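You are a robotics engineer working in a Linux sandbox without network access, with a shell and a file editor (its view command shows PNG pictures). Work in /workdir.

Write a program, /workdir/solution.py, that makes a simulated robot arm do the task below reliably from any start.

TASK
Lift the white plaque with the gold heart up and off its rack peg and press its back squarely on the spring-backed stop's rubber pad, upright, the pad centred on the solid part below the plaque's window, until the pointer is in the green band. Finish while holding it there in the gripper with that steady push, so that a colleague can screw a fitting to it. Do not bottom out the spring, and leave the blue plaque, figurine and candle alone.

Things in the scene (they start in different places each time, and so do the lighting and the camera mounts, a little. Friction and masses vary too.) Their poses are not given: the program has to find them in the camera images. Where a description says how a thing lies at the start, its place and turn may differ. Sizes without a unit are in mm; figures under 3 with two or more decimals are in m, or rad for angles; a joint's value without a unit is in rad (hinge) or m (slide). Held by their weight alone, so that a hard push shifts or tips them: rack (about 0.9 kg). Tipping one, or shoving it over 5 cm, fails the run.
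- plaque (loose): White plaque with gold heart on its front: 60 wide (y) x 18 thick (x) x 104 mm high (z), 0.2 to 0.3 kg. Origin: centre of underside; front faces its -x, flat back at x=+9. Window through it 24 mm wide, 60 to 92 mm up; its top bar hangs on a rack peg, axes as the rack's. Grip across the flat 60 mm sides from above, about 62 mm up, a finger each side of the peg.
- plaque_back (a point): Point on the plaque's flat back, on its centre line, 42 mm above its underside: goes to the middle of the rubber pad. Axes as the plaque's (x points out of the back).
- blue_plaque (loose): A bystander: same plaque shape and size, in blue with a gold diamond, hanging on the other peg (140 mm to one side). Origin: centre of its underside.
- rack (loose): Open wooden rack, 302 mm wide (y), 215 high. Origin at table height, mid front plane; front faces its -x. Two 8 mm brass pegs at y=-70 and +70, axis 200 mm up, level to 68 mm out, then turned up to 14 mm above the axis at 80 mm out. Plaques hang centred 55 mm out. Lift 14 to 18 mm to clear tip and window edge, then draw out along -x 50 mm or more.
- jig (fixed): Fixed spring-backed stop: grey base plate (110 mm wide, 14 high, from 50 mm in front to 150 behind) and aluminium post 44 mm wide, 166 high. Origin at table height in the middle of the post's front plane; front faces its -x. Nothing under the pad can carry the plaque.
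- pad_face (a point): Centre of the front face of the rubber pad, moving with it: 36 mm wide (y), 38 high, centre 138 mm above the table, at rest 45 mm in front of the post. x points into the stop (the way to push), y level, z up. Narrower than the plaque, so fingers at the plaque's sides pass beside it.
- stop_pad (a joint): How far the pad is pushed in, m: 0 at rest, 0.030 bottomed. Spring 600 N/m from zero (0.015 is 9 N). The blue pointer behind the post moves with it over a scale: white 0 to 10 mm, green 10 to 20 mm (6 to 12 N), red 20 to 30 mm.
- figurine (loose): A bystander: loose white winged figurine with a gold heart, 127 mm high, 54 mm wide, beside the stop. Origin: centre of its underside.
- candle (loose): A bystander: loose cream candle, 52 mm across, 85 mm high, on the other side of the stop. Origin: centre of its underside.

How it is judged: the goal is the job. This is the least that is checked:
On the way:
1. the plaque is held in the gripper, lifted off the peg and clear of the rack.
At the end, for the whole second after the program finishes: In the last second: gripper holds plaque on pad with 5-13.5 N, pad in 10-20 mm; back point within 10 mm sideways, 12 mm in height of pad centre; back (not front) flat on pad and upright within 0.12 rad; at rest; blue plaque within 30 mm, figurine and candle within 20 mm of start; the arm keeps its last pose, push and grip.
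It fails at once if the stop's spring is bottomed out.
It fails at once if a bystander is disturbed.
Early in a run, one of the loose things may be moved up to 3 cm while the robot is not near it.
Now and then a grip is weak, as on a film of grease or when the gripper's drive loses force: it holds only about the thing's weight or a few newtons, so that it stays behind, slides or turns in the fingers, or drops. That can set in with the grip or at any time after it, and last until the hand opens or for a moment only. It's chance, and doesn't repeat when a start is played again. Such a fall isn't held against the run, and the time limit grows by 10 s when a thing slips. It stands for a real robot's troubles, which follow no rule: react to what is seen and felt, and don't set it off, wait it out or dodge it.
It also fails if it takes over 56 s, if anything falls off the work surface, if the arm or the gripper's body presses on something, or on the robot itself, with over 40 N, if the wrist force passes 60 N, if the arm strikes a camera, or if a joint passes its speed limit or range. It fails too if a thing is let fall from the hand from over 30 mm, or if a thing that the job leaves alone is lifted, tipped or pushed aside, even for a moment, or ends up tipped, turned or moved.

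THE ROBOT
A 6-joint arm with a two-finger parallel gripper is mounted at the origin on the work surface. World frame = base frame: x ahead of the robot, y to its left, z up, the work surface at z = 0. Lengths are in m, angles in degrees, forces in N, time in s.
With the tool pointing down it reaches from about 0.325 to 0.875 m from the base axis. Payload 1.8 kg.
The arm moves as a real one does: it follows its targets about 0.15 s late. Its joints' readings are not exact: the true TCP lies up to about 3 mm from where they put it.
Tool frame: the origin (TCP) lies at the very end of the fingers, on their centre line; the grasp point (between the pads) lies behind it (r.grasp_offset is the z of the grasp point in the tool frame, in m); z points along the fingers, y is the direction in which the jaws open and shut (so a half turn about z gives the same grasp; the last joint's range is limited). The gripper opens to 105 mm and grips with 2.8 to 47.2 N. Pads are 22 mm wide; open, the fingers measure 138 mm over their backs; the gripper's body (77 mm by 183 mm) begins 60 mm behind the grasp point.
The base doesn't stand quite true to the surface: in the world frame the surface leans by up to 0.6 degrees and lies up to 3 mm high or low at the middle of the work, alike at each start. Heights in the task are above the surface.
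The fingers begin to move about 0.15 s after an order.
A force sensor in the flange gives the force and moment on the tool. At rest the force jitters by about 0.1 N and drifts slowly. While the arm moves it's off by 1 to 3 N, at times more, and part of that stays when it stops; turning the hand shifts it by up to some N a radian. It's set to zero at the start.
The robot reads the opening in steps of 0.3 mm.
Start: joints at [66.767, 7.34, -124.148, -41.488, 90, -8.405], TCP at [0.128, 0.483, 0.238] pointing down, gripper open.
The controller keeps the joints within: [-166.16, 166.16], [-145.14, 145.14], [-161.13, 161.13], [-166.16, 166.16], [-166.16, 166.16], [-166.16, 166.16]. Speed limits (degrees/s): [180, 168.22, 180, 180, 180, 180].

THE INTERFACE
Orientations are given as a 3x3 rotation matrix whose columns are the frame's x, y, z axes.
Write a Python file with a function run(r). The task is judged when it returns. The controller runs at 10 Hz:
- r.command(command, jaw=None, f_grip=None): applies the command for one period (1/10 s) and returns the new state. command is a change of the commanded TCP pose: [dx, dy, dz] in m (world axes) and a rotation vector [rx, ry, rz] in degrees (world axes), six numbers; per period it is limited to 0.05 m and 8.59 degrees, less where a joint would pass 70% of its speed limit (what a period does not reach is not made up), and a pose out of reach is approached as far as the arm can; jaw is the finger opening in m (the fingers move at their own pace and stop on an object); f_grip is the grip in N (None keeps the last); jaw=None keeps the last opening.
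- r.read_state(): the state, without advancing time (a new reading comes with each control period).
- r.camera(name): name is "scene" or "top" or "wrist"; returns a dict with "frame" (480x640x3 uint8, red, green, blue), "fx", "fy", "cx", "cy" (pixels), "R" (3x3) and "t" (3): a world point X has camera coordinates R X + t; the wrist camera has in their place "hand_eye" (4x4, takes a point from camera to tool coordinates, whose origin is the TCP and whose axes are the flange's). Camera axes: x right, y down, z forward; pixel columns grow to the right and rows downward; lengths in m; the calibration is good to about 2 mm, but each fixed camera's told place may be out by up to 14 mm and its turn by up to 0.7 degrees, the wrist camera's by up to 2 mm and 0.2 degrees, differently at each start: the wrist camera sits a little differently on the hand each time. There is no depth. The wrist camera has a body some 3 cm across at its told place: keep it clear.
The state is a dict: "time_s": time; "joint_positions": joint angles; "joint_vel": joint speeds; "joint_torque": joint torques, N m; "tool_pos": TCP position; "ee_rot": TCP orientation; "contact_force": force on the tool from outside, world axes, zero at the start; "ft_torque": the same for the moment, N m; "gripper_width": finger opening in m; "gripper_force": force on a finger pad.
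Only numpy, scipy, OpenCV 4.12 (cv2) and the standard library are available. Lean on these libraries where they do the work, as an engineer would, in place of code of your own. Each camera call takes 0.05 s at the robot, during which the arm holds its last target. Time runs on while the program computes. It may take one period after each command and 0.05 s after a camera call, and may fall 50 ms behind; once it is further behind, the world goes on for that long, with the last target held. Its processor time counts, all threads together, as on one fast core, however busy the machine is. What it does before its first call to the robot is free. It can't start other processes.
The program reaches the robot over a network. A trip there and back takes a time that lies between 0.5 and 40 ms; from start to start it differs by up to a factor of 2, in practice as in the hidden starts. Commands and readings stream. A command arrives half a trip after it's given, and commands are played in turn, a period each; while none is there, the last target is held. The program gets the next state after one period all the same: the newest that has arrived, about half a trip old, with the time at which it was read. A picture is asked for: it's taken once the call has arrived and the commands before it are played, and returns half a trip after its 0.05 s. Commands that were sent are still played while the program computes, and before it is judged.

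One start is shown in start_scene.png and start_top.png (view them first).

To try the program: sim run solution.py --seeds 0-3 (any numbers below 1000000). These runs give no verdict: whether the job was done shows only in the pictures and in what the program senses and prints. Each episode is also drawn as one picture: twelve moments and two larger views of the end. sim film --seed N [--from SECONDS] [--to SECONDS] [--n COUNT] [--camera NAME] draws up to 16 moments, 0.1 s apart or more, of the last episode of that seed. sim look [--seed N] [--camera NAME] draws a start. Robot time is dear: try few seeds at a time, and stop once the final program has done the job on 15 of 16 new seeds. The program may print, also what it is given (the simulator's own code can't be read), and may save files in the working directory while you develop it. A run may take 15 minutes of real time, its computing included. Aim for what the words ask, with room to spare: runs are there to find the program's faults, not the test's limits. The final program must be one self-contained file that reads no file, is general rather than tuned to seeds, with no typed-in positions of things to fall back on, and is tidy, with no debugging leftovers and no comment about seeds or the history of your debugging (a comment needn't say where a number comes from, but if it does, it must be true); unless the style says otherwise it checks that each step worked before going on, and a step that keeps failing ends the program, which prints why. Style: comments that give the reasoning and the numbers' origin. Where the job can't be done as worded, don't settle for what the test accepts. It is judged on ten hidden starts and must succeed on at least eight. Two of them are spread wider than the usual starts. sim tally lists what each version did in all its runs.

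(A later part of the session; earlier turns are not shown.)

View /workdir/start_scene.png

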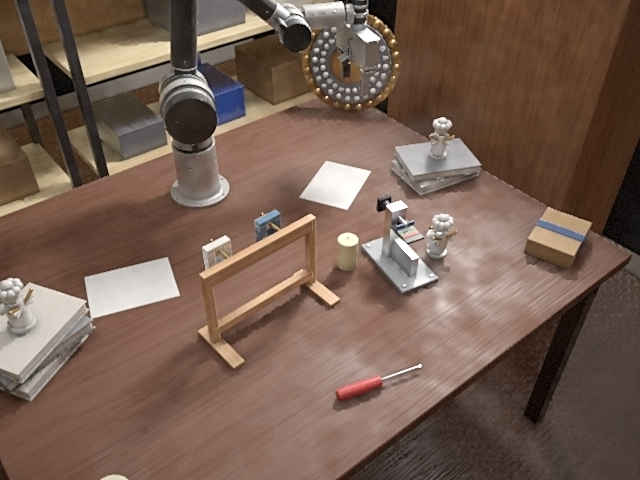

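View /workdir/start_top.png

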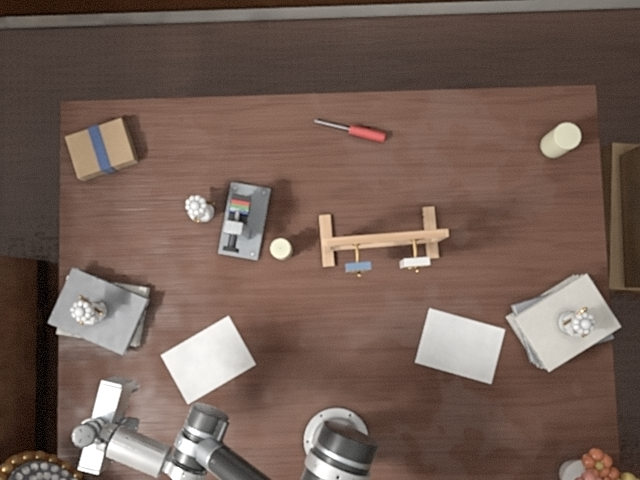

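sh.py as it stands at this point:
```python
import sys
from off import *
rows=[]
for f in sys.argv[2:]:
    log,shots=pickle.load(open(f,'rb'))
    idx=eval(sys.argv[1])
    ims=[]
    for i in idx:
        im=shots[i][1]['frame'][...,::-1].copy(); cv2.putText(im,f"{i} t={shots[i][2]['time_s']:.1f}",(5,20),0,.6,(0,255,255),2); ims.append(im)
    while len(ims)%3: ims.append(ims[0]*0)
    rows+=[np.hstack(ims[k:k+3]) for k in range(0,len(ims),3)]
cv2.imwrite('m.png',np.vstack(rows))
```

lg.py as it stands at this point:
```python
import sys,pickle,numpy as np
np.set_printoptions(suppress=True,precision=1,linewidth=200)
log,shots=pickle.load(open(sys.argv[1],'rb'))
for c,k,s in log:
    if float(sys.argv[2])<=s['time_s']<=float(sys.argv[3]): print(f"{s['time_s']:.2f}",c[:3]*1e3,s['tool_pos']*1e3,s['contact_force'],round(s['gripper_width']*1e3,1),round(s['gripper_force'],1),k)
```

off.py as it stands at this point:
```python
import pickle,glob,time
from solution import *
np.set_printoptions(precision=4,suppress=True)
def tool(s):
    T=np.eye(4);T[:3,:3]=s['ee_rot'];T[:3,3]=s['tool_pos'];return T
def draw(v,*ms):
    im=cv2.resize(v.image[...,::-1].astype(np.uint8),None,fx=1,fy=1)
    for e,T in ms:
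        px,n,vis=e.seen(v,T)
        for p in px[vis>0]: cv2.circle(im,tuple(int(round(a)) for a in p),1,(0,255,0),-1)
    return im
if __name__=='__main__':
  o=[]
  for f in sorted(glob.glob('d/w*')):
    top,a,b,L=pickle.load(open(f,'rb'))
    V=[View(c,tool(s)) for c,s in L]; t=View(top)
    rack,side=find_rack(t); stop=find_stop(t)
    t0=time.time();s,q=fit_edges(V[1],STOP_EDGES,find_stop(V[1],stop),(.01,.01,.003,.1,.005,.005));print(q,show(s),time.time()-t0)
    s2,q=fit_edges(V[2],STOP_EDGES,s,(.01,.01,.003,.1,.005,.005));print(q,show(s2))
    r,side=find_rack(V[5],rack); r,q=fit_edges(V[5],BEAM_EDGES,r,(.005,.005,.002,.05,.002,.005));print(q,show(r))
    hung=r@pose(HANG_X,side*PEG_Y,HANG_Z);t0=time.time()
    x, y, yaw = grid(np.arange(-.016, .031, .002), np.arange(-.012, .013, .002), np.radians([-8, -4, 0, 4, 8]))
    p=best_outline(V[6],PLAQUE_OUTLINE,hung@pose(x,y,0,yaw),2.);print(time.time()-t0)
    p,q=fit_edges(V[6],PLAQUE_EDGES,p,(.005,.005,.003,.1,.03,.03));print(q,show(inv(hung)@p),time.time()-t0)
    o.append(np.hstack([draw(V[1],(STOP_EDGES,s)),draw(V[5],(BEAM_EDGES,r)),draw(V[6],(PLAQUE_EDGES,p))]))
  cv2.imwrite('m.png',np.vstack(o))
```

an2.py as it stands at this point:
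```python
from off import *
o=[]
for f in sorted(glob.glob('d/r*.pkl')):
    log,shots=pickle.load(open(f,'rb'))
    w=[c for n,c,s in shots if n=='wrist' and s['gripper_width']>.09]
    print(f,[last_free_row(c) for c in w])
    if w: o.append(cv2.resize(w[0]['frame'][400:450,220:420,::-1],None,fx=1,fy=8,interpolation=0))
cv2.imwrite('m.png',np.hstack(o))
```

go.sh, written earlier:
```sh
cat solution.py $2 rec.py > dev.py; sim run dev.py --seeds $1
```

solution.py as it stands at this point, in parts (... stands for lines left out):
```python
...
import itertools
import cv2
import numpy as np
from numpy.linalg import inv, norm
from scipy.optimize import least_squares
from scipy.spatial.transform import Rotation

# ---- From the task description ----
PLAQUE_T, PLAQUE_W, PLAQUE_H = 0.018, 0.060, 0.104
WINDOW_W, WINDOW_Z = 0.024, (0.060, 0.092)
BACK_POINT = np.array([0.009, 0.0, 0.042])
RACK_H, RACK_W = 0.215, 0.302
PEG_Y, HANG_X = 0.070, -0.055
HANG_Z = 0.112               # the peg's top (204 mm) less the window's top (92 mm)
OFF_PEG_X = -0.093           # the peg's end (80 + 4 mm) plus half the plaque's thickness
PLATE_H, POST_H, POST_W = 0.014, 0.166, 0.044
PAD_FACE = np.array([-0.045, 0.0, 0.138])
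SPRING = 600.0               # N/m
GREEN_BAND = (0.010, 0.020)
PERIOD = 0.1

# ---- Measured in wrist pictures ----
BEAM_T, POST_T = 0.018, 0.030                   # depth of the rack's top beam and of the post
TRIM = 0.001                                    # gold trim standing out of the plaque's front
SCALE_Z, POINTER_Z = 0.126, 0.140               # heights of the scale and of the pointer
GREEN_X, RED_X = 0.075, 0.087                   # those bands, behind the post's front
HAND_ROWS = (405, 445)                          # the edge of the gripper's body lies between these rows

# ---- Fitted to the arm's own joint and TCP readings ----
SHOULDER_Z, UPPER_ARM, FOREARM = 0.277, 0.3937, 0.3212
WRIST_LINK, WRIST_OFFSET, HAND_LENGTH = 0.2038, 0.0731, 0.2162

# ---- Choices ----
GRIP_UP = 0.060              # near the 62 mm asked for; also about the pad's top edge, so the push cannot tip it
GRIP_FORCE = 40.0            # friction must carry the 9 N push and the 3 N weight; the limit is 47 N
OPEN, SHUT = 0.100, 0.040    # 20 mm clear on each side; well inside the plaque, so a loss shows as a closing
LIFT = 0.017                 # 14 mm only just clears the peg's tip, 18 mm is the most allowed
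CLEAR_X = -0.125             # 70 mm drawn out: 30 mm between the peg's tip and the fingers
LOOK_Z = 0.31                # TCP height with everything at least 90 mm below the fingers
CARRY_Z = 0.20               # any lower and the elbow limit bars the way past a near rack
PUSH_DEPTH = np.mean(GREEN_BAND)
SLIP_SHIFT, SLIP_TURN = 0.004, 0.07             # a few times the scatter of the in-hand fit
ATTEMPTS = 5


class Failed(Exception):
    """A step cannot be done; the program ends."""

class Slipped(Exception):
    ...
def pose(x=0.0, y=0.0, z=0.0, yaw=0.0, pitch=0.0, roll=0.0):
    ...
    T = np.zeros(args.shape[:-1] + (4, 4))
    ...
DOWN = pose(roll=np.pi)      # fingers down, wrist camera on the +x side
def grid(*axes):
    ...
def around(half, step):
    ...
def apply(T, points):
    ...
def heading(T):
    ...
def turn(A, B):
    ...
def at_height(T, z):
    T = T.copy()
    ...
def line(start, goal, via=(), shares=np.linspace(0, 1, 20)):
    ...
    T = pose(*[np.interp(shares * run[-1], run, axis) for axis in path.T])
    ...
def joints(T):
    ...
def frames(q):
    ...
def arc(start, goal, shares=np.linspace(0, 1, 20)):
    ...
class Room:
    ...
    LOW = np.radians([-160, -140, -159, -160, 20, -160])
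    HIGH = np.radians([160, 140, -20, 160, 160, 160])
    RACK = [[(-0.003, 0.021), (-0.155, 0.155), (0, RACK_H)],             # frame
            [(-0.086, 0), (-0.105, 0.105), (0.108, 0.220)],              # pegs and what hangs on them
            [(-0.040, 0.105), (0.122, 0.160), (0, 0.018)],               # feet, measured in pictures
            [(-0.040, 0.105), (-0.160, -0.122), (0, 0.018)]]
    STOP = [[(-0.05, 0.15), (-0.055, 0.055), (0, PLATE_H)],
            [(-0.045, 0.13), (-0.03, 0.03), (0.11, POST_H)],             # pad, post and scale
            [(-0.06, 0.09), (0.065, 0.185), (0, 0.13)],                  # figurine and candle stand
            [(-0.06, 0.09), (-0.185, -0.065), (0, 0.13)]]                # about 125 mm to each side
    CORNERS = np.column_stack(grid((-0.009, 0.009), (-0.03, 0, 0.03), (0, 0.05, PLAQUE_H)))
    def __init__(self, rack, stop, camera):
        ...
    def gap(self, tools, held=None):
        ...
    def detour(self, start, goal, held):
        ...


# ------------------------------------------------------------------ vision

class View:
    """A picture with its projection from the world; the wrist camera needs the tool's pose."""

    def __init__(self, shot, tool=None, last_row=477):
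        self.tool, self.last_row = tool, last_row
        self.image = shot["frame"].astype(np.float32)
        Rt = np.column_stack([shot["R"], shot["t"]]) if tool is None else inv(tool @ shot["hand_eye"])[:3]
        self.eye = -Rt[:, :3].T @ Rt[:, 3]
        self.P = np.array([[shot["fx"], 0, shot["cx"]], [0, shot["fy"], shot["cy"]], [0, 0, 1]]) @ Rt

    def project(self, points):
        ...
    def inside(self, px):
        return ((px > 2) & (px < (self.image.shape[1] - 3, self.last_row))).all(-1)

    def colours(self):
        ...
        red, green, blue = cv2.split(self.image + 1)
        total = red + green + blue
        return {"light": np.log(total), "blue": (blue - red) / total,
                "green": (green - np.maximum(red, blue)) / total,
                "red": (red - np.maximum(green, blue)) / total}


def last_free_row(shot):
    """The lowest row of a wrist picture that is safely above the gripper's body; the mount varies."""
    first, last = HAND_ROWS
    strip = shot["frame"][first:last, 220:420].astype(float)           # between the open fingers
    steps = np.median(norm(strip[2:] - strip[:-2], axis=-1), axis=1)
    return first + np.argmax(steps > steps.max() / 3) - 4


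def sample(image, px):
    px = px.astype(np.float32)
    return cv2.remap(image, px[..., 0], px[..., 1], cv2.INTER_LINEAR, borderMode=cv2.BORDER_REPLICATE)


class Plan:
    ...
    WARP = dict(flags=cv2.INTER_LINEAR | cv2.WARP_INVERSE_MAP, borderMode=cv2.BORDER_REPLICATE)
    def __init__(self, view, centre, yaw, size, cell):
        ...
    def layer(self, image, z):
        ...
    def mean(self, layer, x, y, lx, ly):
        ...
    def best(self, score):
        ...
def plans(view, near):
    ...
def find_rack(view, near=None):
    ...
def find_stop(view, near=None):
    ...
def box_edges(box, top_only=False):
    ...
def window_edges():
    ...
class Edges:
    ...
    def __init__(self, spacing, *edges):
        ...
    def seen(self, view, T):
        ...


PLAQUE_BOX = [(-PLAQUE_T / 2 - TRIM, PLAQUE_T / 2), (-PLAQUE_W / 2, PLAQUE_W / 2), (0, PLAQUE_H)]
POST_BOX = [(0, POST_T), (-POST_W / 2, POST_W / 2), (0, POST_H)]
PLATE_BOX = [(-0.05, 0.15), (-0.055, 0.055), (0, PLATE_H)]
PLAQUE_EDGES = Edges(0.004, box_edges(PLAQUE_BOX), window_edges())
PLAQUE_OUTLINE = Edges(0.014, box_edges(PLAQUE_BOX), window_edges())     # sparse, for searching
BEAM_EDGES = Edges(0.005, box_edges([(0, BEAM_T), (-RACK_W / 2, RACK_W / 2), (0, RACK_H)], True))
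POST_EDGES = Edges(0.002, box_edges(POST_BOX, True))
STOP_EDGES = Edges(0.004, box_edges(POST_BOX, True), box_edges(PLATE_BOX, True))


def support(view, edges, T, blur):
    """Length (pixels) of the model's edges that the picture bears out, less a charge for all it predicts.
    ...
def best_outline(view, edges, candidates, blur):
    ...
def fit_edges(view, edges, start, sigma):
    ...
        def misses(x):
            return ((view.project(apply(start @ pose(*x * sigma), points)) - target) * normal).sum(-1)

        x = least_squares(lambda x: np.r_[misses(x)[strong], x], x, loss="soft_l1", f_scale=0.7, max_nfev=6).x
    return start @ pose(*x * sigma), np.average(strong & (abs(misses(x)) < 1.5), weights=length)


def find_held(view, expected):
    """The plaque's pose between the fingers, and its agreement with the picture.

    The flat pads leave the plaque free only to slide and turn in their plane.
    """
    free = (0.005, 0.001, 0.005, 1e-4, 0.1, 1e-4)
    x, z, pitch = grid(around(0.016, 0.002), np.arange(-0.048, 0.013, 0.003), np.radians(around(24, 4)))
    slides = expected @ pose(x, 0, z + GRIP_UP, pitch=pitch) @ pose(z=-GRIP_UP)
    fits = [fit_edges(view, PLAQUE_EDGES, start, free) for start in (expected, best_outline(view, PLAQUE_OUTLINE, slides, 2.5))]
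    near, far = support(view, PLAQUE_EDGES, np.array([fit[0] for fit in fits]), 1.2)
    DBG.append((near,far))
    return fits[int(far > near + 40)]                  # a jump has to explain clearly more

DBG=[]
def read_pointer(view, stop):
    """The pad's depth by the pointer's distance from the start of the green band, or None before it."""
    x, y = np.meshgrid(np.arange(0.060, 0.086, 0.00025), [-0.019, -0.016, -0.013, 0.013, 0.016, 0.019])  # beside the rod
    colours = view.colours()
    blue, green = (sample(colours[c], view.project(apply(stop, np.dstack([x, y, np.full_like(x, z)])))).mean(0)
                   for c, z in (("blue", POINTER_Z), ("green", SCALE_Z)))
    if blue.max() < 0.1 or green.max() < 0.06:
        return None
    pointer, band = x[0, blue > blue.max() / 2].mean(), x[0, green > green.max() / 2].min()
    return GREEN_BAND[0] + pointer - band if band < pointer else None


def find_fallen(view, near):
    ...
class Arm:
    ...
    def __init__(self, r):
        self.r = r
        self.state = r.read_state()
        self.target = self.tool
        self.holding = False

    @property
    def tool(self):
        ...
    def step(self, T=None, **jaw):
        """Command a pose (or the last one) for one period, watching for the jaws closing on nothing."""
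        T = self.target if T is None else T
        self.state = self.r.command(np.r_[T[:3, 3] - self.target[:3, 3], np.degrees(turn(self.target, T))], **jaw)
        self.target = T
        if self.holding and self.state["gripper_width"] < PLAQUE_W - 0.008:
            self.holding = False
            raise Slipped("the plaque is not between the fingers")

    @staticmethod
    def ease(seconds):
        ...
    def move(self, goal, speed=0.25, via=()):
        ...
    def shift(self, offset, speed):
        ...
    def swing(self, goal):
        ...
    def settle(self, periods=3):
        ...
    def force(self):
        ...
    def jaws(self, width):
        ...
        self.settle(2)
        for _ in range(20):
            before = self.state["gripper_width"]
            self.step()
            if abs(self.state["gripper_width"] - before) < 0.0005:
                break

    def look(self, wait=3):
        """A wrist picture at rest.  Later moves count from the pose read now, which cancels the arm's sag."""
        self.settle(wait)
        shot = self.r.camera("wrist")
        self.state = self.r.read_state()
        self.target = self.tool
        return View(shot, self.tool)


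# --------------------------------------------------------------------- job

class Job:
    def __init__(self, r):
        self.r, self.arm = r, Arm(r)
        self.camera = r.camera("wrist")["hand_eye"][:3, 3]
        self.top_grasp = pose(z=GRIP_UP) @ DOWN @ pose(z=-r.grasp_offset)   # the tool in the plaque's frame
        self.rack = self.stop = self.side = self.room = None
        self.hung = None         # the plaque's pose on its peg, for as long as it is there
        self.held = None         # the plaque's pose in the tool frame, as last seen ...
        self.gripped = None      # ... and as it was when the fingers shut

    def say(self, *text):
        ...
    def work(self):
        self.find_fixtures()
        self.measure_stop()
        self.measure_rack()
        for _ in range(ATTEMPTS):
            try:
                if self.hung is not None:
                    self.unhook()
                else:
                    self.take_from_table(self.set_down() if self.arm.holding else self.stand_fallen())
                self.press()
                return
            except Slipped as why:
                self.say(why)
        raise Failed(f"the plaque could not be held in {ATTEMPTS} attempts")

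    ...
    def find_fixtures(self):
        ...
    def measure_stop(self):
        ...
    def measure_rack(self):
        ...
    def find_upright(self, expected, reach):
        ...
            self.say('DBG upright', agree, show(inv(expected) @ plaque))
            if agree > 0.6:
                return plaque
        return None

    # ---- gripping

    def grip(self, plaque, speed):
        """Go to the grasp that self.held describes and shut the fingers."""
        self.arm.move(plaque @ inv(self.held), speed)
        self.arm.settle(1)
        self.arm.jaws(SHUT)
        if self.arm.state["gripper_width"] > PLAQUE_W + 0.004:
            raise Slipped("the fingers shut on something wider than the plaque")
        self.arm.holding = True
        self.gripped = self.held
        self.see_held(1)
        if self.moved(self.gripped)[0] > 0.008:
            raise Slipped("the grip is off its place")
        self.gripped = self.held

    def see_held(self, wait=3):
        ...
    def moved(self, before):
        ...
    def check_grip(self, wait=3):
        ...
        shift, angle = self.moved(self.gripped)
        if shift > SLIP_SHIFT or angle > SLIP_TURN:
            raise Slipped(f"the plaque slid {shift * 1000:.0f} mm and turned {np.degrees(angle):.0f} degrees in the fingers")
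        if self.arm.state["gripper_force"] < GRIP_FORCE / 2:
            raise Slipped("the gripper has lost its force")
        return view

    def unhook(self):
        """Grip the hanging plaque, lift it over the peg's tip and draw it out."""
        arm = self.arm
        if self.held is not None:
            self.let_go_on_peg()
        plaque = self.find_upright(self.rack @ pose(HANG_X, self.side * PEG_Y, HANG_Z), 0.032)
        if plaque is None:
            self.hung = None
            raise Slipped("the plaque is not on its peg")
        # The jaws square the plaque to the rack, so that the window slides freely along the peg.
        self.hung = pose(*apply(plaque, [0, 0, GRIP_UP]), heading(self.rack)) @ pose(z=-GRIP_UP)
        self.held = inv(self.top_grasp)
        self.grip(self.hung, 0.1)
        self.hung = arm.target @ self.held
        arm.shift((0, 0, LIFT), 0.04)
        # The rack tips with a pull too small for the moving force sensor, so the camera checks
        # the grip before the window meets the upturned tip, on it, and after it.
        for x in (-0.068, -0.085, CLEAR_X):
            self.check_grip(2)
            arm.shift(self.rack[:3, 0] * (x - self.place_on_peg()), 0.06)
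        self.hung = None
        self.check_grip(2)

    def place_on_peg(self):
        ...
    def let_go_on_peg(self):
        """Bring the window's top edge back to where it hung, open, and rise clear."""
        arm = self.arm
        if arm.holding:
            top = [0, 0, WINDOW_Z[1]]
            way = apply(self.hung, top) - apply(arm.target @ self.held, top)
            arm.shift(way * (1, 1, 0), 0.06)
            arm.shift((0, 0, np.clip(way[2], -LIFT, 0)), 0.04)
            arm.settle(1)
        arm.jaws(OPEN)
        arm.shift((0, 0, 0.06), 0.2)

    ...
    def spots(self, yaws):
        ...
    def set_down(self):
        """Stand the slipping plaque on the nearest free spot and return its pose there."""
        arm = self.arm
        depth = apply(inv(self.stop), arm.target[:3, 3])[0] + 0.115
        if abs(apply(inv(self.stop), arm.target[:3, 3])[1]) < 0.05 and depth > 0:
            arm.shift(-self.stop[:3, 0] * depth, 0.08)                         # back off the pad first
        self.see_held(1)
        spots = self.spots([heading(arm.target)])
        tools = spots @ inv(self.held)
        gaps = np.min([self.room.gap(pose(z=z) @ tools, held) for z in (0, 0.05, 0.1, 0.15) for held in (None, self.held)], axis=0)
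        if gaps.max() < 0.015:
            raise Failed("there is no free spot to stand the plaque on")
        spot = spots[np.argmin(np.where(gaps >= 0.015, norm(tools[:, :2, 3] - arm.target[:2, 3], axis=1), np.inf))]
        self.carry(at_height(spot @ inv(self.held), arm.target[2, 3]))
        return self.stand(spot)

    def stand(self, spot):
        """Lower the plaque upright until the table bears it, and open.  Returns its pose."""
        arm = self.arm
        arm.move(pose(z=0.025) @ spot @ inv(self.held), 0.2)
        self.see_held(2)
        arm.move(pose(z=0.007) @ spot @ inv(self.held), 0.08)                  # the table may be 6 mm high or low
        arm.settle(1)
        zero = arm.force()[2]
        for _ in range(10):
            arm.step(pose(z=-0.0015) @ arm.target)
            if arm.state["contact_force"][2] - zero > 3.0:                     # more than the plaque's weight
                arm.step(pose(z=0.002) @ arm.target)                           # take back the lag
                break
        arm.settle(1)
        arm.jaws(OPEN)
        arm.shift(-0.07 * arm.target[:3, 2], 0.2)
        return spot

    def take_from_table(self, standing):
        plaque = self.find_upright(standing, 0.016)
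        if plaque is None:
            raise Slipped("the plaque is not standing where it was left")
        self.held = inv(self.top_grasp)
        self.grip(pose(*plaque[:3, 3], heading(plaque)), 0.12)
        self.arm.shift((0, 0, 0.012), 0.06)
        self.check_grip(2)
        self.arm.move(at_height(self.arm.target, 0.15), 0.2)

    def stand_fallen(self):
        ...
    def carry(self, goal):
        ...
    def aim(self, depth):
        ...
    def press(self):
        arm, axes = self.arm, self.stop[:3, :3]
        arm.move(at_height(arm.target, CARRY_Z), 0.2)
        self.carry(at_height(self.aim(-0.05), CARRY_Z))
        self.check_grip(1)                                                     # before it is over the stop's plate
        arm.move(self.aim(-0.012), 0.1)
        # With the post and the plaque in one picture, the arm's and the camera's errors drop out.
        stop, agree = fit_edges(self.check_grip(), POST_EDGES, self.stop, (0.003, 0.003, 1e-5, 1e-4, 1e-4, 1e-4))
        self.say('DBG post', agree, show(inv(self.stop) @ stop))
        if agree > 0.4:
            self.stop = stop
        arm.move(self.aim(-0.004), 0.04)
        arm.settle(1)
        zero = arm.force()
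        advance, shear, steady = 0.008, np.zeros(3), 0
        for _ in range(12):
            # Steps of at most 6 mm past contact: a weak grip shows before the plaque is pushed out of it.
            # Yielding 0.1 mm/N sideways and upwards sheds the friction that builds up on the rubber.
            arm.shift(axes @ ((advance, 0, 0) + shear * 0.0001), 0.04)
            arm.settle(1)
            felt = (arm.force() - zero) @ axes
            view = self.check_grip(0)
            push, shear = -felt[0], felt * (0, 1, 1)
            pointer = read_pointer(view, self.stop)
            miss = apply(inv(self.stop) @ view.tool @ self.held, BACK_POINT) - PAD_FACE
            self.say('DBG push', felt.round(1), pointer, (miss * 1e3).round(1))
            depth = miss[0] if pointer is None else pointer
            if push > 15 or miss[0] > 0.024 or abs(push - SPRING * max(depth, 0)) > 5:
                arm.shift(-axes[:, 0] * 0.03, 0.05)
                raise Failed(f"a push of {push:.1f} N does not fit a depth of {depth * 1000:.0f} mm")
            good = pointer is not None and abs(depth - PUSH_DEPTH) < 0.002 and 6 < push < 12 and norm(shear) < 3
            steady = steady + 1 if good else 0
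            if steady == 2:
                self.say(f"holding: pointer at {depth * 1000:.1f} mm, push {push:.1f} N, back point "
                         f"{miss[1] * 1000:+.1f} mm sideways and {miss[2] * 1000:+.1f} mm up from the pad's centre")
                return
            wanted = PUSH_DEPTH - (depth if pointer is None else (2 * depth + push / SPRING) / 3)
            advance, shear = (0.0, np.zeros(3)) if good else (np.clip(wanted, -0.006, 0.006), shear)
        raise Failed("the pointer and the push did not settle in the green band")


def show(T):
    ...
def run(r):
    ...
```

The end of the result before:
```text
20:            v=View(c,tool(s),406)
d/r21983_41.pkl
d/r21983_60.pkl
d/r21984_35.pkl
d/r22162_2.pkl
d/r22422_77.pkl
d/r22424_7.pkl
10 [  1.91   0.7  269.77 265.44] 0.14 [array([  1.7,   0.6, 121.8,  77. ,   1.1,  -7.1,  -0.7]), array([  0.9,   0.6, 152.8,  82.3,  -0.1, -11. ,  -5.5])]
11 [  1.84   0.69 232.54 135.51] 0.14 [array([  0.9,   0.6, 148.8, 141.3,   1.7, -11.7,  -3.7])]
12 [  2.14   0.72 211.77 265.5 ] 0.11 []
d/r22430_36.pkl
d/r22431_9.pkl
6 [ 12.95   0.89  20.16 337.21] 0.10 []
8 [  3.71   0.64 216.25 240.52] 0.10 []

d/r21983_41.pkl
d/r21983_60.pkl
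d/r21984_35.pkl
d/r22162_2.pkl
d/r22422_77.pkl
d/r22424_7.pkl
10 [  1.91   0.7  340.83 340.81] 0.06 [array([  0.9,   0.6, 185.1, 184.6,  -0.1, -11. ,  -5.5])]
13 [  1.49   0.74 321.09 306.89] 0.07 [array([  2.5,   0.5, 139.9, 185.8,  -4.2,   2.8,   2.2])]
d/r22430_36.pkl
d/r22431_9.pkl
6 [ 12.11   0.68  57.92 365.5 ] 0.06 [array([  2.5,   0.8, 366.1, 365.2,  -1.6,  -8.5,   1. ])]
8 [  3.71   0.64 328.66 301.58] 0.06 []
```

```bash
cd /workdir; python3 - <<'E'
import re
s=open('solution.py').read()
def rep(a,b,n=1):
    global s
    assert s.count(a)>=1,a
    s=s.replace(a,b)
def between(a,b,new):
    global s
    i=s.index(a);j=s.index(b,i);s=s[:i]+new+s[j:]
rep("HAND_ROWS = (405, 445)                          # the edge of the gripper's body lies between these rows\n","HAND_ROW = 406                                  # the gripper's body begins 10 to 30 rows below this\n")
rep('''    def __init__(self, shot, tool=None, last_row=477):
        self.tool, self.last_row = tool, last_row
''','''    def __init__(self, shot, tool=None):
        self.tool = tool
''');rep("- 3, self.last_row)","- 3, HAND_ROW)")
between("def last_free_row","def sample(","")
rep("GRIP_UP = 0.060              # near the 62 mm asked for; also about the pad's top edge, so the push cannot tip it\n","")
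rep("BACK_POINT = np","GRIP_UP = 0.062\nBACK_POINT = np")
rep("SLIP_SHIFT, SLIP_TURN = 0.004, 0.07             # a few times the scatter of the in-hand fit","SLIP = 0.0035                # the in-hand fit scatters by up to 2 mm")
rep("BEAM_EDGES =",'''UPPER = [edge for edge in box_edges([*PLAQUE_BOX[:2], (WINDOW_Z[0], PLAQUE_H)]) if edge[1][2] > GRIP_UP]
UPPER_EDGES, UPPER_OUTLINE = Edges(0.003, UPPER, window_edges()), Edges(0.009, UPPER, window_edges())
BEAM_EDGES =''')
between("def find_held","def read_pointer",'''def find_held(view, expected, whole):
    """The plaque's pose between the fingers, and its agreement with the picture.

    The flat pads leave it free only to slide and turn in their plane.  The whole outline gives
    both, but near the stop its faint lower edge is confused with the pad and the plate.  The upper
    part alone is near the camera and always clear; it shows a turn as a shift of the top.
    """
    edges, outline = (PLAQUE_EDGES, PLAQUE_OUTLINE) if whole else (UPPER_EDGES, UPPER_OUTLINE)
    if whole:
        x, z, pitch = grid(around(0.016, 0.002), np.arange(-0.045, 0.013, 0.003), np.radians(around(24, 4)))
    else:
        x, z, pitch = grid(around(0.015, 0.0015), np.arange(-0.030, 0.013, 0.002), np.radians(around(8, 8)))
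    pivot = GRIP_UP if whole else PLAQUE_H
    rough = best_outline(view, outline, expected @ pose(x, 0, z + pivot, pitch=pitch) @ pose(z=-pivot), 2.0)
    sigma = (0.005, 0.001, 0.005, 1e-4, 0.1 if whole else 1e-4, 1e-4)
    fits = [fit_edges(view, edges, start, sigma) for start in (expected, rough)]
    near, far = support(view, edges, np.array([fit[0] for fit in fits]), 1.2)
    return fits[int(far > 1.2 * max(near, 100))]       # a jump has to explain clearly more of the picture


''')
rep('''        self.holding = False

    @property''','''        self.holding = False     # the plaque is between the shut fingers
        self.trusted = False     # ... and that grip has given no trouble yet

    @property''')
rep('''watching for the jaws closing on nothing."""''','''feeling for a lost plaque or a failing drive."""''')
rep('''            raise Slipped("the plaque is not between the fingers")
''','''            raise Slipped("the plaque is not between the fingers")
        if self.holding and self.trusted and self.state["gripper_force"] < GRIP_FORCE / 2:
            raise Slipped("the gripper has lost its force")
''')
between("    def look(self","# --------------------------------------------------------------------- job",'''    def look(self, wait=3):
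        """A wrist picture, taken at rest."""
        self.settle(wait)
        shot = self.r.camera("wrist")
        self.state = self.r.read_state()
        # Joint friction leaves up to 3 mm.  More means a cut-short command, which is never made up.
        if norm(self.tool[:3, 3] - self.target[:3, 3]) > 0.010:
            self.target = self.tool
        return View(shot, self.tool)


''')
rep('''        self.held = None         # the plaque's pose in the tool frame, as last seen ...
        self.gripped = None      # ... and as it was when the fingers shut
''','''        self.held = None         # the plaque's pose in the tool frame
''')
rep('''                self.say(why)
''','''                self.arm.trusted = False
                self.say(why)
''')
between("    def grip(self","    def unhook",'''    def grip(self, tool, plaque, speed):
        """Move the open hand to a pose round the plaque and shut it."""
        arm = self.arm
        self.held = inv(tool) @ plaque
        arm.move(tool, speed)
        arm.settle(1)
        arm.jaws(SHUT)
        arm.holding = True
        if arm.state["gripper_width"] > PLAQUE_W + 0.004:
            raise Slipped("the fingers did not shut flat on the plaque")

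    def grip_upright(self, plaque, yaw, anchor, speed):
        """Grip from above.  The jaws square the plaque about the height (anchor) at which it is borne."""
        square = pose(*apply(plaque, [0, 0, anchor]), yaw)
        lean = pose(pitch=-np.arcsin(plaque[2, 0]))
        plaque = square @ lean @ pose(z=-anchor)
        self.grip(pose(*apply(plaque, [0, 0, GRIP_UP]), yaw) @ pose(z=-GRIP_UP) @ self.top_grasp, plaque, speed)
        view, held, shift = self.see_held(1)
        if shift > 0.008:
            raise Slipped("the grip is off its place")
        self.held, self.arm.trusted = held, True

    def see_held(self, wait, whole=False):
        """A picture, the plaque's pose in the tool frame, and how far its top has moved (inf if unseen)."""
        view = self.arm.look(wait)
        plaque, agree = find_held(view, view.tool @ self.held, whole)
        held, top = inv(view.tool) @ plaque, [0, 0, PLAQUE_H]
        self.say('DBG held', whole, round(agree, 2), show(pose(z=-PLAQUE_H)@inv(self.held) @ held@pose(z=PLAQUE_H))[[0,1,2,4]], self.arm.state['contact_force'].round(1), round(self.arm.state['gripper_force']))
        if agree < 0.4:
            return view, self.held, np.inf
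        return view, held, norm(apply(held, top) - apply(self.held, top))

    def check_grip(self, wait):
        """Make sure that the plaque sits as it was gripped; a doubtful picture is taken again."""
        for periods in (wait, 1):
            view, _, shift = self.see_held(periods)
            if shift < SLIP:
                return view
        raise Slipped(f"the plaque has moved {shift * 1000:.0f} mm in the fingers")

''')
between("        # The jaws square the plaque to the rack","        arm.shift((0, 0, LIFT)",'''        self.hung = plaque
        self.grip_upright(plaque, heading(self.rack), WINDOW_Z[1], 0.1)        # so the window slides freely on the peg
        self.hung = arm.target @ self.held
''')
rep('''            top = [0, 0, WINDOW_Z[1]]
            way = apply(self.hung, top) - apply(arm.target @ self.held, top)
''','''            top = [0, 0, WINDOW_Z[1]]
            way = apply(self.hung, top) - apply(arm.target @ self.see_held(2)[1], top)
''')
rep('''        self.see_held(1)
        spots''','''        self.held = self.see_held(2, whole=True)[1]
        spots''')
rep("        self.see_held(2)\n        arm.move(pose(z=0.007)","        self.held = self.see_held(2, whole=True)[1]\n        arm.move(pose(z=0.007)")
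rep('''        self.held = inv(self.top_grasp)
        self.grip(pose(*plaque[:3, 3], heading(plaque)), 0.12)
''','''        self.grip_upright(plaque, heading(plaque), 0.0, 0.12)
''')
rep("        self.arm.move(at_height(self.arm.target, 0.15), 0.2)\n","")
rep("fit_edges(self.check_grip(),","fit_edges(self.check_grip(3),")
rep("shear * 0.0001","shear * 0.0002");rep("Yielding 0.1 mm/N","Yielding 0.2 mm/N")
rep("and norm(shear) < 3","and norm(felt) < 12.5")
open('solution.py','w').write(s)
E
cat > drop.py <<'E'

# test harness: lets the plaque fall at a chosen stage
_STAGE=STAGE
_step=Arm.step; _carry=Job.carry; _chk=Job.check_grip; _rp=read_pointer
_S={'n':None,'done':False}
def _st(self,T=None,**jaw):
    if _S['n'] is not None:
        _S['n']-=1
        if _S['n']==0: jaw=dict(jaw=.066) if KIND=='drop' else dict(f_grip=2.8); print('harness',KIND,self.state['time_s'])
        if _S['n']==-4 and KIND=='drop': jaw=dict(jaw=.04)
    if KIND=='weak' and _S['n'] is not None and _S['n']<=0: self.trusted=False
    _step(self,T,**jaw)
Arm.step=_st
def _c(self,g):
    if _STAGE=='carry' and _S['n'] is None: _S['n']=int(np.random.default_rng().integers(1,20))
    _carry(self,g)
Job.carry=_c
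def read_pointer(v,s):
    if _STAGE=='push' and _S['n'] is None: _S['n']=6
    return _rp(v,s)
E
mk(){ (echo; echo "STAGE='$1';KIND='$2'"; cat drop.py) > h.py; }; declare -f mk > mk.sh
mk carry drop; bash go.sh 7,8 h.py | grep -v "DBG held"; mk push weak;  bash go.sh 9 h.py
```

```text
seed 7: ran (24.13 s, 1.29 s of it while the program computed)
  peaks (forces smoothed over 0.04 s; joint_speed as a share of its limit): {'wrist_N': 6.77, 'joint_speed': 0.33}
  printed:
     3.4 s: DBG stop 0.8867036565502991 [533.4 153.7   0.    9.2  -0.   -0. ]
     5.2 s: DBG rack 0.976682429066916 [ 590.6 -198.2    4.2   -6.6   -0.    -0. ]
     6.3 s: DBG upright 0.8558541493096921 [ 2.   0.8  0.9 -0.3 -0.3 -0.4]
     9.6 s: the plaque has moved 18 mm in the fingers
    12.4 s: DBG upright 0.8276996542698984 [ 1.8  1.5  1.  -0.  -0.1 -0.9]
    harness drop 20.1167
    20.3 s: the gripper has lost its force
    20.8 s: the plaque is not between the fingers
    22.8 s: gave up: dropped
    log d/r22778_76.pkl
seed 8: ran (23.76 s, 1.32 s of it while the program computed)
  peaks (forces smoothed over 0.04 s; joint_speed as a share of its limit): {'wrist_N': 5.72, 'joint_speed': 0.33}
  printed:
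     5.0 s: DBG stop 0.7056024839268148 [ 645.6 -257.5    0.    -3.8   -0.    -0. ]
     7.4 s: DBG rack 0.8491816205449145 [495.9 195.7   1.6  -4.9   0.    0. ]
     8.4 s: DBG upright 0.9564947964294742 [ 1.   0.4  0.2  0.5 -0.1 -0.2]
    10.6 s: the gripper has lost its force
    13.4 s: DBG upright 0.9448576880155477 [ 1.1  0.6  0.7 -0.1 -0.2 -1.2]
    harness drop 19.5083
    19.7 s: the gripper has lost its force
    20.4 s: the plaque is not between the fingers
    22.4 s: gave up: dropped
    log d/r22769_61.pkl
seed 7 drawn, picture: /workdir/pics/film_14_7.png
seed 8 drawn, picture: /workdir/pics/film_14_8.png
2 run
seed 9: ran (25.68 s, 1.49 s of it while the program computed)
  peaks (forces smoothed over 0.04 s; joint_speed as a share of its limit): {'wrist_N': 5.78, 'joint_speed': 0.22}
  printed:
     3.7 s: DBG stop 0.7417075457838261 [646.4 209.7   0.   12.   -0.   -0. ]
     6.2 s: DBG rack 0.9688888492572643 [ 528.2 -296.5    4.7  -20.5    0.     0. ]
     7.3 s: DBG upright 0.8833892748656763 [ 1.2 -0.5 -0.1 -0.  -0.6 -0.7]
     9.3 s: DBG held False 0.85 [-0.8 -0.5 -1.6  0. ] [-4.7 -1.9  0.9] 40
    10.4 s: DBG held False 0.78 [ 0.4 -0.1 -0.7  0. ] [-4.5 -2.3 -4. ] 40
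    11.2 s: DBG held False 0.85 [0.1 0.1 0.1 0. ] [-4.7 -2.5 -3.1] 40
    12.0 s: DBG held False 0.81 [ 0.4 -0.1 -0.4  0. ] [-4.1 -3.2 -3.3] 40
    13.2 s: DBG held False 0.92 [ 0.7 -0.1  0.9 -0. ] [-4.4 -3.1 -3.5] 40
    16.6 s: DBG held False 0.73 [1.3 0.  0.6 0. ] [-2.6 -3.  -3.7] 40
    18.0 s: DBG held False 0.75 [1.2 0.  0.5 0. ] [-3.4 -2.6 -2.7] 40
    18.0 s: DBG post 0.8352077973453284 [-2.6  1.2 -0.  -0.   0.  -0. ]
    19.6 s: DBG held False 0.67 [ 1.  -0.   0.3  0. ] [-5.3 -3.2 -3.4] 40
    19.6 s: DBG push [-2.3 -0.2  0.4] None [3.9 0.9 0.6]
    harness weak 20.1667
    20.4 s: DBG held False 0.68 [ 0.3  0.2 -0.1  0. ] [-8.6 -3.8 -1.3] 3
    20.4 s: DBG push [-5.6 -0.3  2.1] None [10.4  0.9  1. ]
    21.2 s: DBG held False 0.58 [-1.2  0.   1.9 -0. ] [-8.5 -4.2 -1.4] 3
    21.2 s: DBG push [-5.2 -0.6  2.3] None [15.2  0.9  1.7]
    22.0 s: DBG held False 0.58 [-1.1 -0.   2.  -0. ] [-8.2 -3.7 -0.3] 3
    22.0 s: DBG push [-5.3 -0.3  3. ] None [15.2  0.9  1.6]
    22.7 s: DBG held False 0.61 [-1.1  0.   1.9 -0. ] [-7.3 -3.6  0.1] 3
    22.7 s: DBG push [-4.7 -0.   3.5] None [14.8  0.9  1.3]
    23.4 s: DBG held False 0.84 [-2.1  0.8  0.3  8. ] [-6.5 -3.  -5. ] 3
    23.4 s: DBG push [-3.6 -0.1 -1.3] None [14.4  0.9  2.5]
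    24.4 s: gave up: a push of 3.6 N does not fit a depth of 14 mm
    log d/r22805_89.pkl
seed 9 drawn, picture: /workdir/pics/film_15_9.png
1 run
```

```bash
cd /workdir; python3 sh.py "[-6,-4,-1]" d/r22805_89.pkl; mv m.png m1.png; python3 sh.py "[-3,-2,-1]" d/r22778_76.pkl d/r22769_61.pkl; python3 -c "
import cv2,numpy as np
cv2.imwrite('m.png',np.vstack([cv2.imread('m1.png'),cv2.imread('m.png')]))"; python3 lg.py d/r22778_76.pkl 8.0 9.7;python3 lg.py d/r22769_61.pkl 10 10.9
```

View /workdir/m.png

```text
8.07 [0. 0. 0.] [ 546.2 -120.4  168.7] [-0.7 -4.   0.6] 59.7 40.0 {}
8.17 [0. 0. 0.] [ 546.2 -120.4  168.7] [-0.9 -3.9  0.6] 59.7 40.0 {}
8.27 [0. 0. 0.] [ 546.2 -120.4  168.7] [-1.1 -3.8  0.5] 60.0 21.3 {}
8.50 [0.  0.  0.8] [ 546.2 -120.4  168.7] [-0.7 -3.7 -0. ] 60.0 20.1 {}
8.60 [0.  0.  2.4] [ 546.2 -120.4  168.7] [-0.8 -3.9  0.2] 60.0 20.1 {}
8.70 [0.  0.  3.4] [ 546.2 -120.4  168.7] [-0.4 -3.7  0.6] 60.0 20.1 {}
8.80 [0.  0.  3.8] [ 544.3 -119.7  168.2] [-0.3 -4.  -0.6] 60.0 20.1 {}
8.90 [0.  0.  3.4] [ 542.3 -119.   170.6] [-1.  -3.9 -3. ] 60.0 20.1 {}
9.00 [0.  0.  2.4] [ 543.7 -119.5  177. ] [-0.8 -3.  -2.6] 60.0 20.1 {}
9.10 [0.  0.  0.8] [ 545.1 -120.   182.1] [-0.6 -3.7 -3.3] 60.0 20.1 {}
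9.20 [0. 0. 0.] [ 545.6 -120.2  184.5] [-1.  -3.5 -2.3] 60.0 20.1 {}
9.30 [0. 0. 0.] [ 545.7 -120.2  184.9] [-1.3 -3.9 -2.4] 60.0 20.1 {}
9.52 [0. 0. 0.] [ 545.9 -120.3  185.1] [-1.5 -3.9 -2.5] 60.0 20.1 {}
10.09 [0. 0. 0.] [448.3 271.7 165.6] [-2.1  8.3  0.3] 67.6 0.0 {}
10.19 [0. 0. 0.] [448.3 271.7 165.5] [-2.1  8.1 -0.2] 59.7 40.0 {}
10.29 [0. 0. 0.] [448.3 271.7 165.5] [-2.2  8.5  0.4] 59.7 40.0 {}
10.39 [0. 0. 0.] [448.3 271.7 165.5] [-2.3  8.1  0.4] 60.0 9.3 {}
10.61 [0.  0.  0.8] [448.3 271.7 165.5] [-2.3  7.7  0.5] 60.0 7.7 {}
10.71 [0. 0. 0.] [448.3 271.7 165.5] [-2.3  7.7  0.3] 60.0 7.7 {}
10.81 [0. 0. 0.] [448.3 271.7 165.5] [-2.5  7.8  0.7] 60.0 7.7 {}
```

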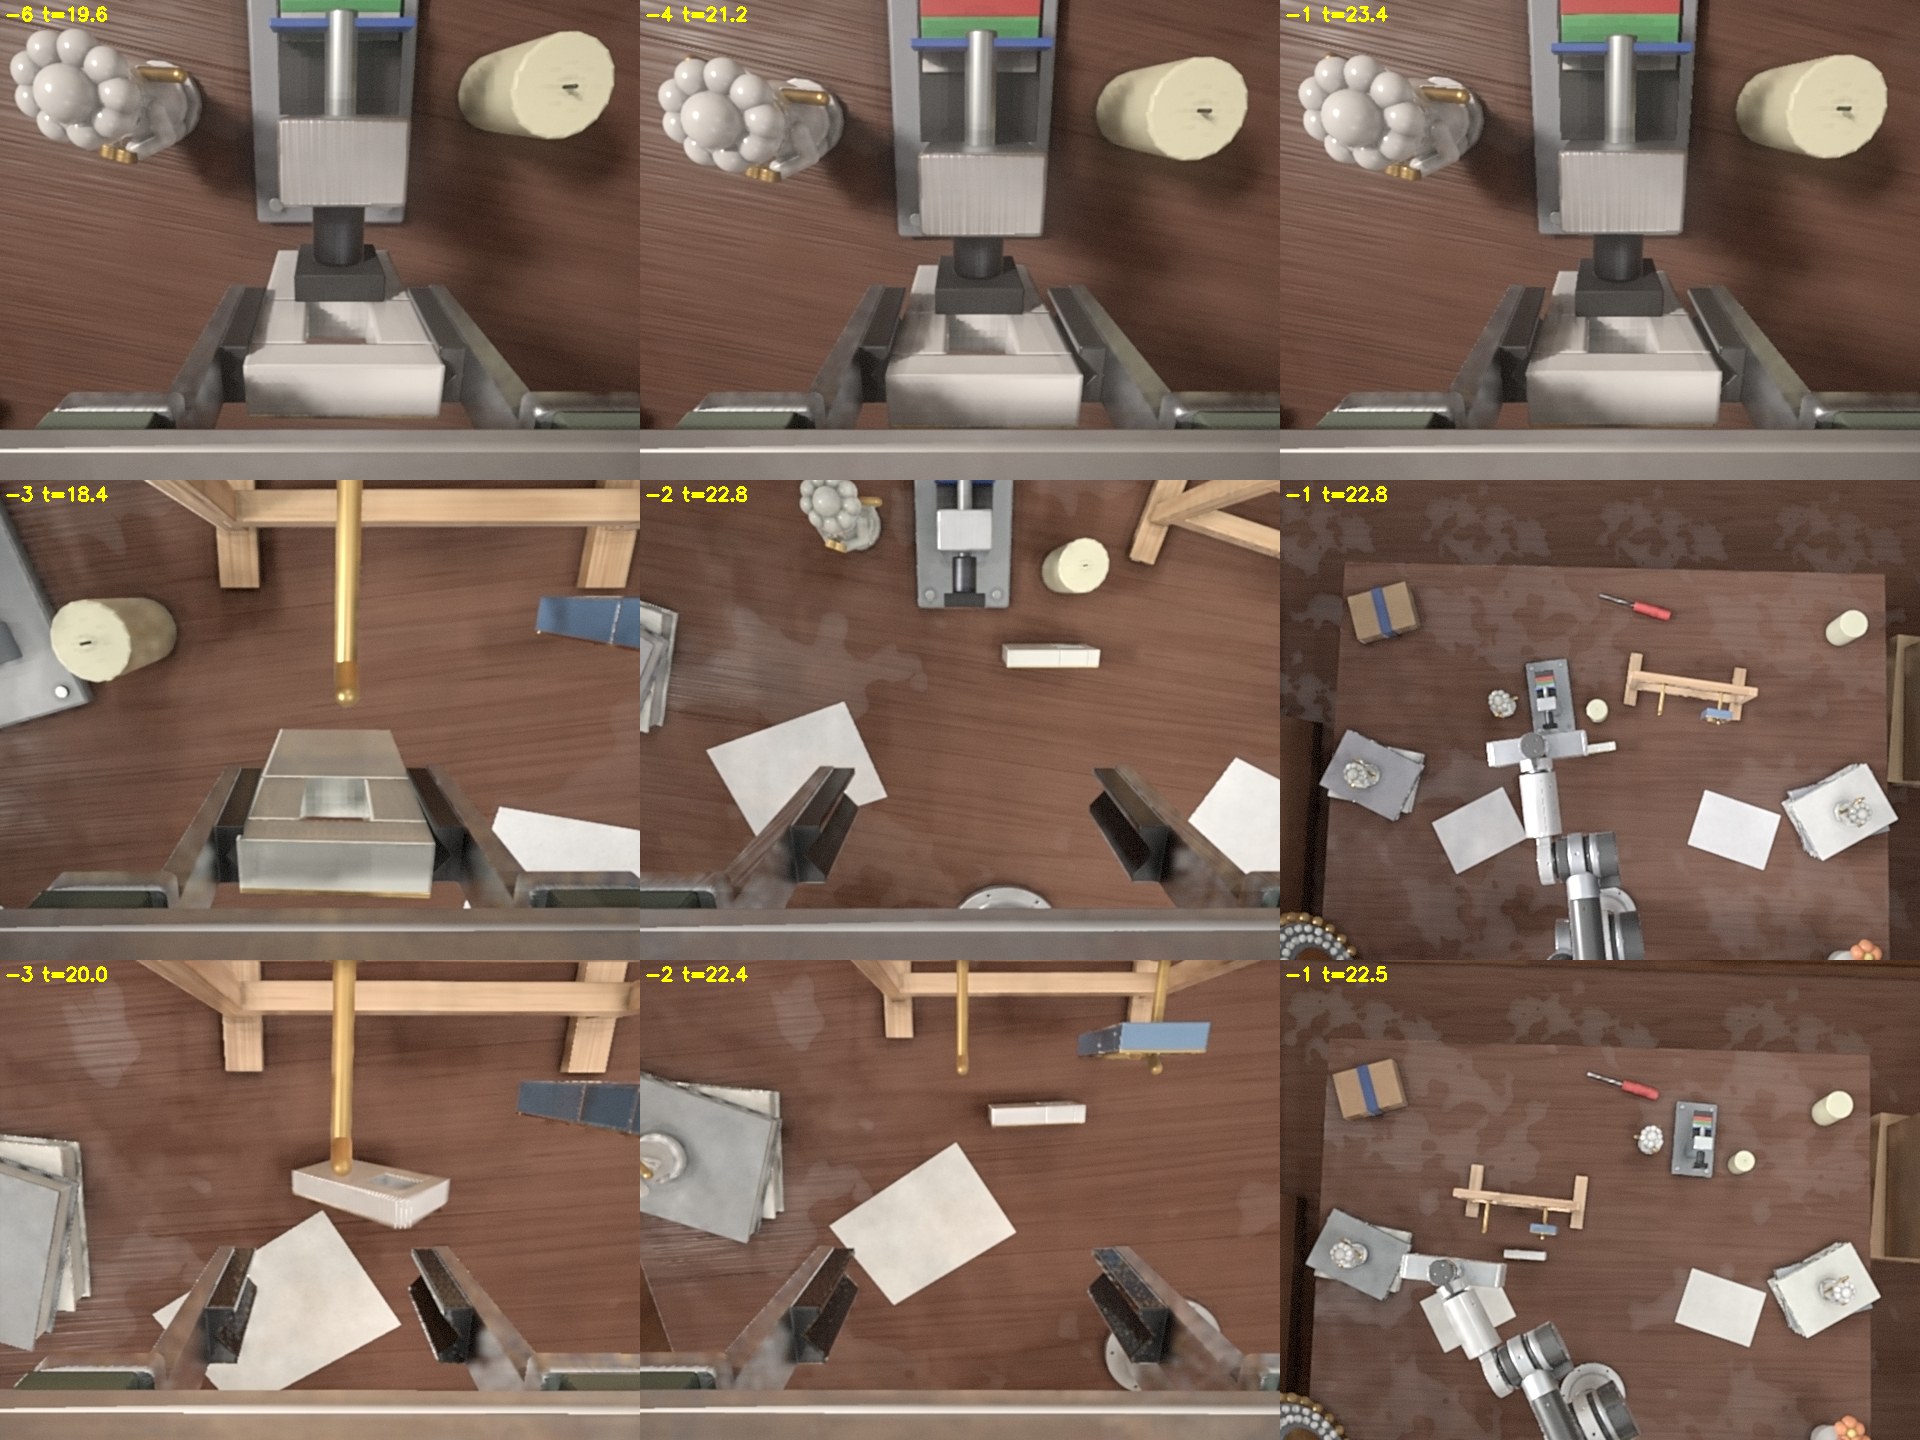

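```bash
cd /workdir; cat > an2.py <<'E'
from off import *
o=[]
for f,(x,y) in (('d/r22778_76.pkl',(345,140)),('d/r22769_61.pkl',(330,120))):
    log,shots=pickle.load(open(f,'rb'))
    o.append(cv2.resize(shots[-2][1]['frame'][y:y+70,x:x+130,::-1],None,fx=7,fy=7,interpolation=cv2.INTER_CUBIC))
L=pickle.load(open('d/w-285.pkl','rb'))[3]
p=[cv2.resize(L[7][0]['frame'][y:y+70*2,x:x+130*2,::-1],None,fx=3.5,fy=3.5,interpolation=cv2.INTER_CUBIC) for x,y in ((210,0),(380,0))]
cv2.imwrite('m.png',np.vstack([np.hstack(o),np.hstack(p)]))
E
python3 an2.py
cat > front.py <<'E'

def run(r):
    j=Job(r);j.find_fixtures();a=j.arm
    T=j.rack@pose(-.055,j.side*.07,0)
    a.swing(T@pose(-.17,0,.33)@DOWN);a.move(T@pose(-.15,0,.27,pitch=-.75)@DOWN);a.look()
E
bash go.sh 0 front.py
```

View /workdir/m.png

```text
seed 0: ran (5.61 s, 0.43 s of it while the program computed)
  peaks (forces smoothed over 0.04 s; joint_speed as a share of its limit): {'wrist_N': 1.18, 'joint_speed': 0.61}
  printed:
    log d/r22874_61.pkl
seed 0 drawn, picture: /workdir/pics/film_16_0.png
1 run
```

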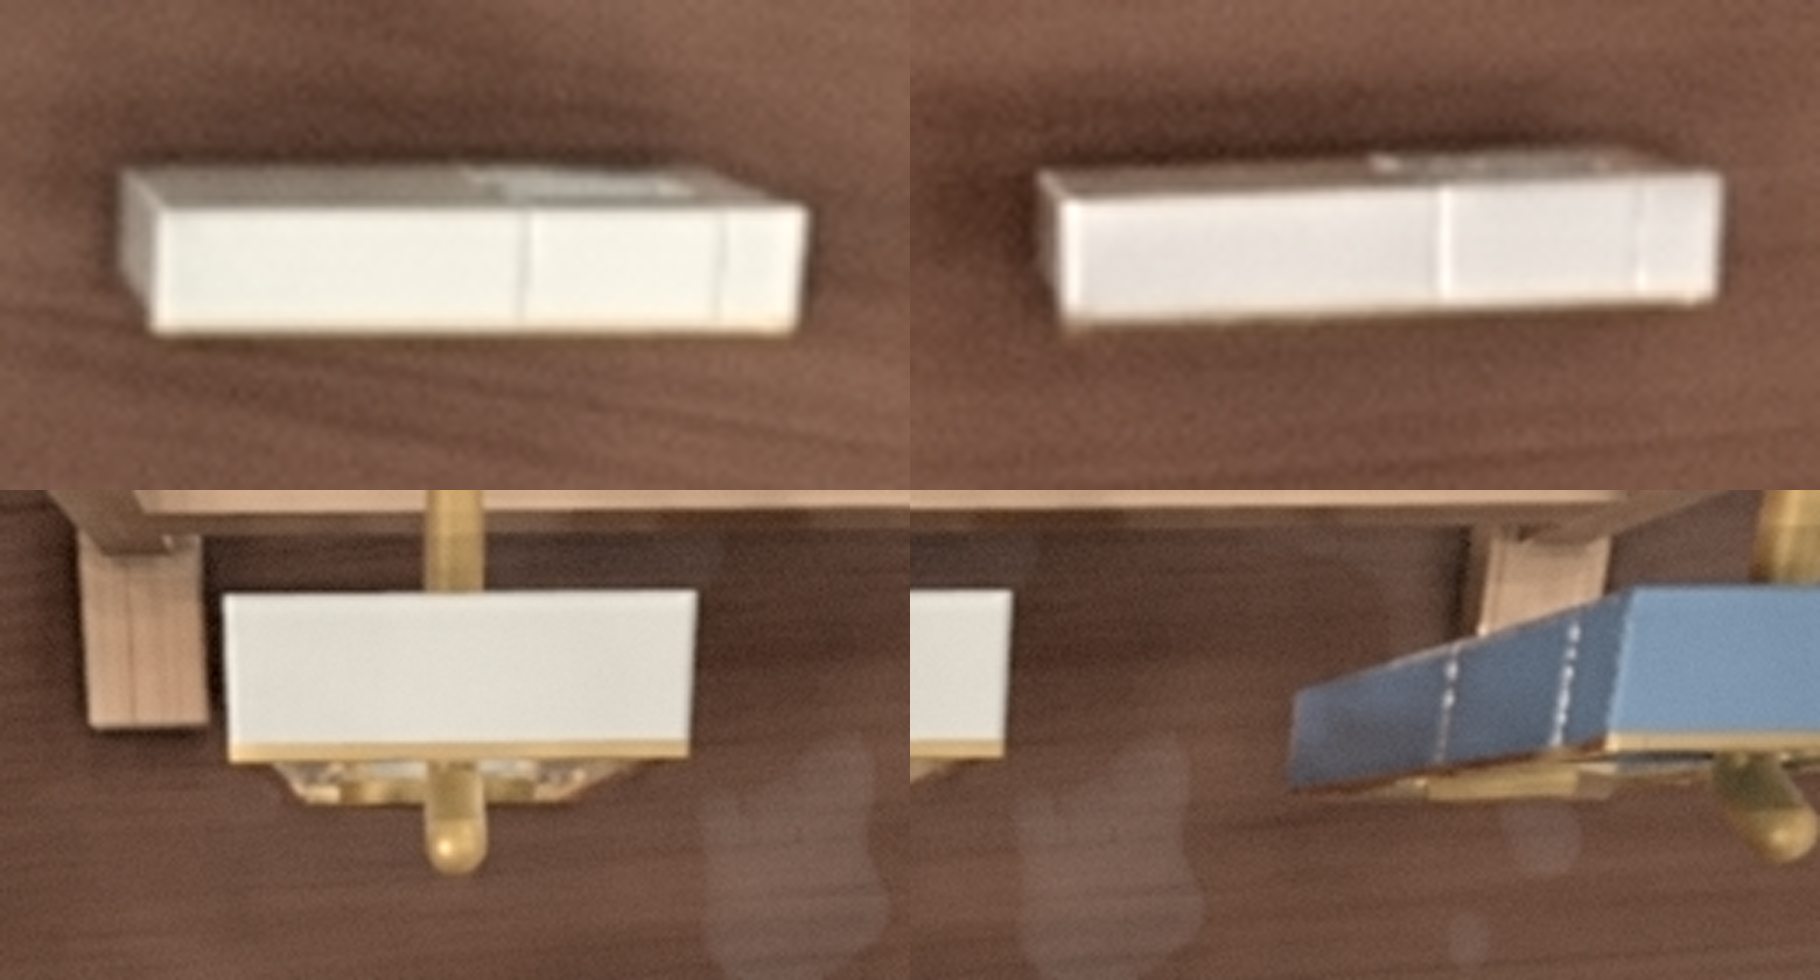

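```bash
cd /workdir; python3 sh.py "[-1]" d/r22874_61.pkl; python3 -c "
import cv2
cv2.imwrite('m.png',cv2.resize(cv2.imread('m.png')[:,:640],None,fx=2,fy=2))"
```

View /workdir/m.png

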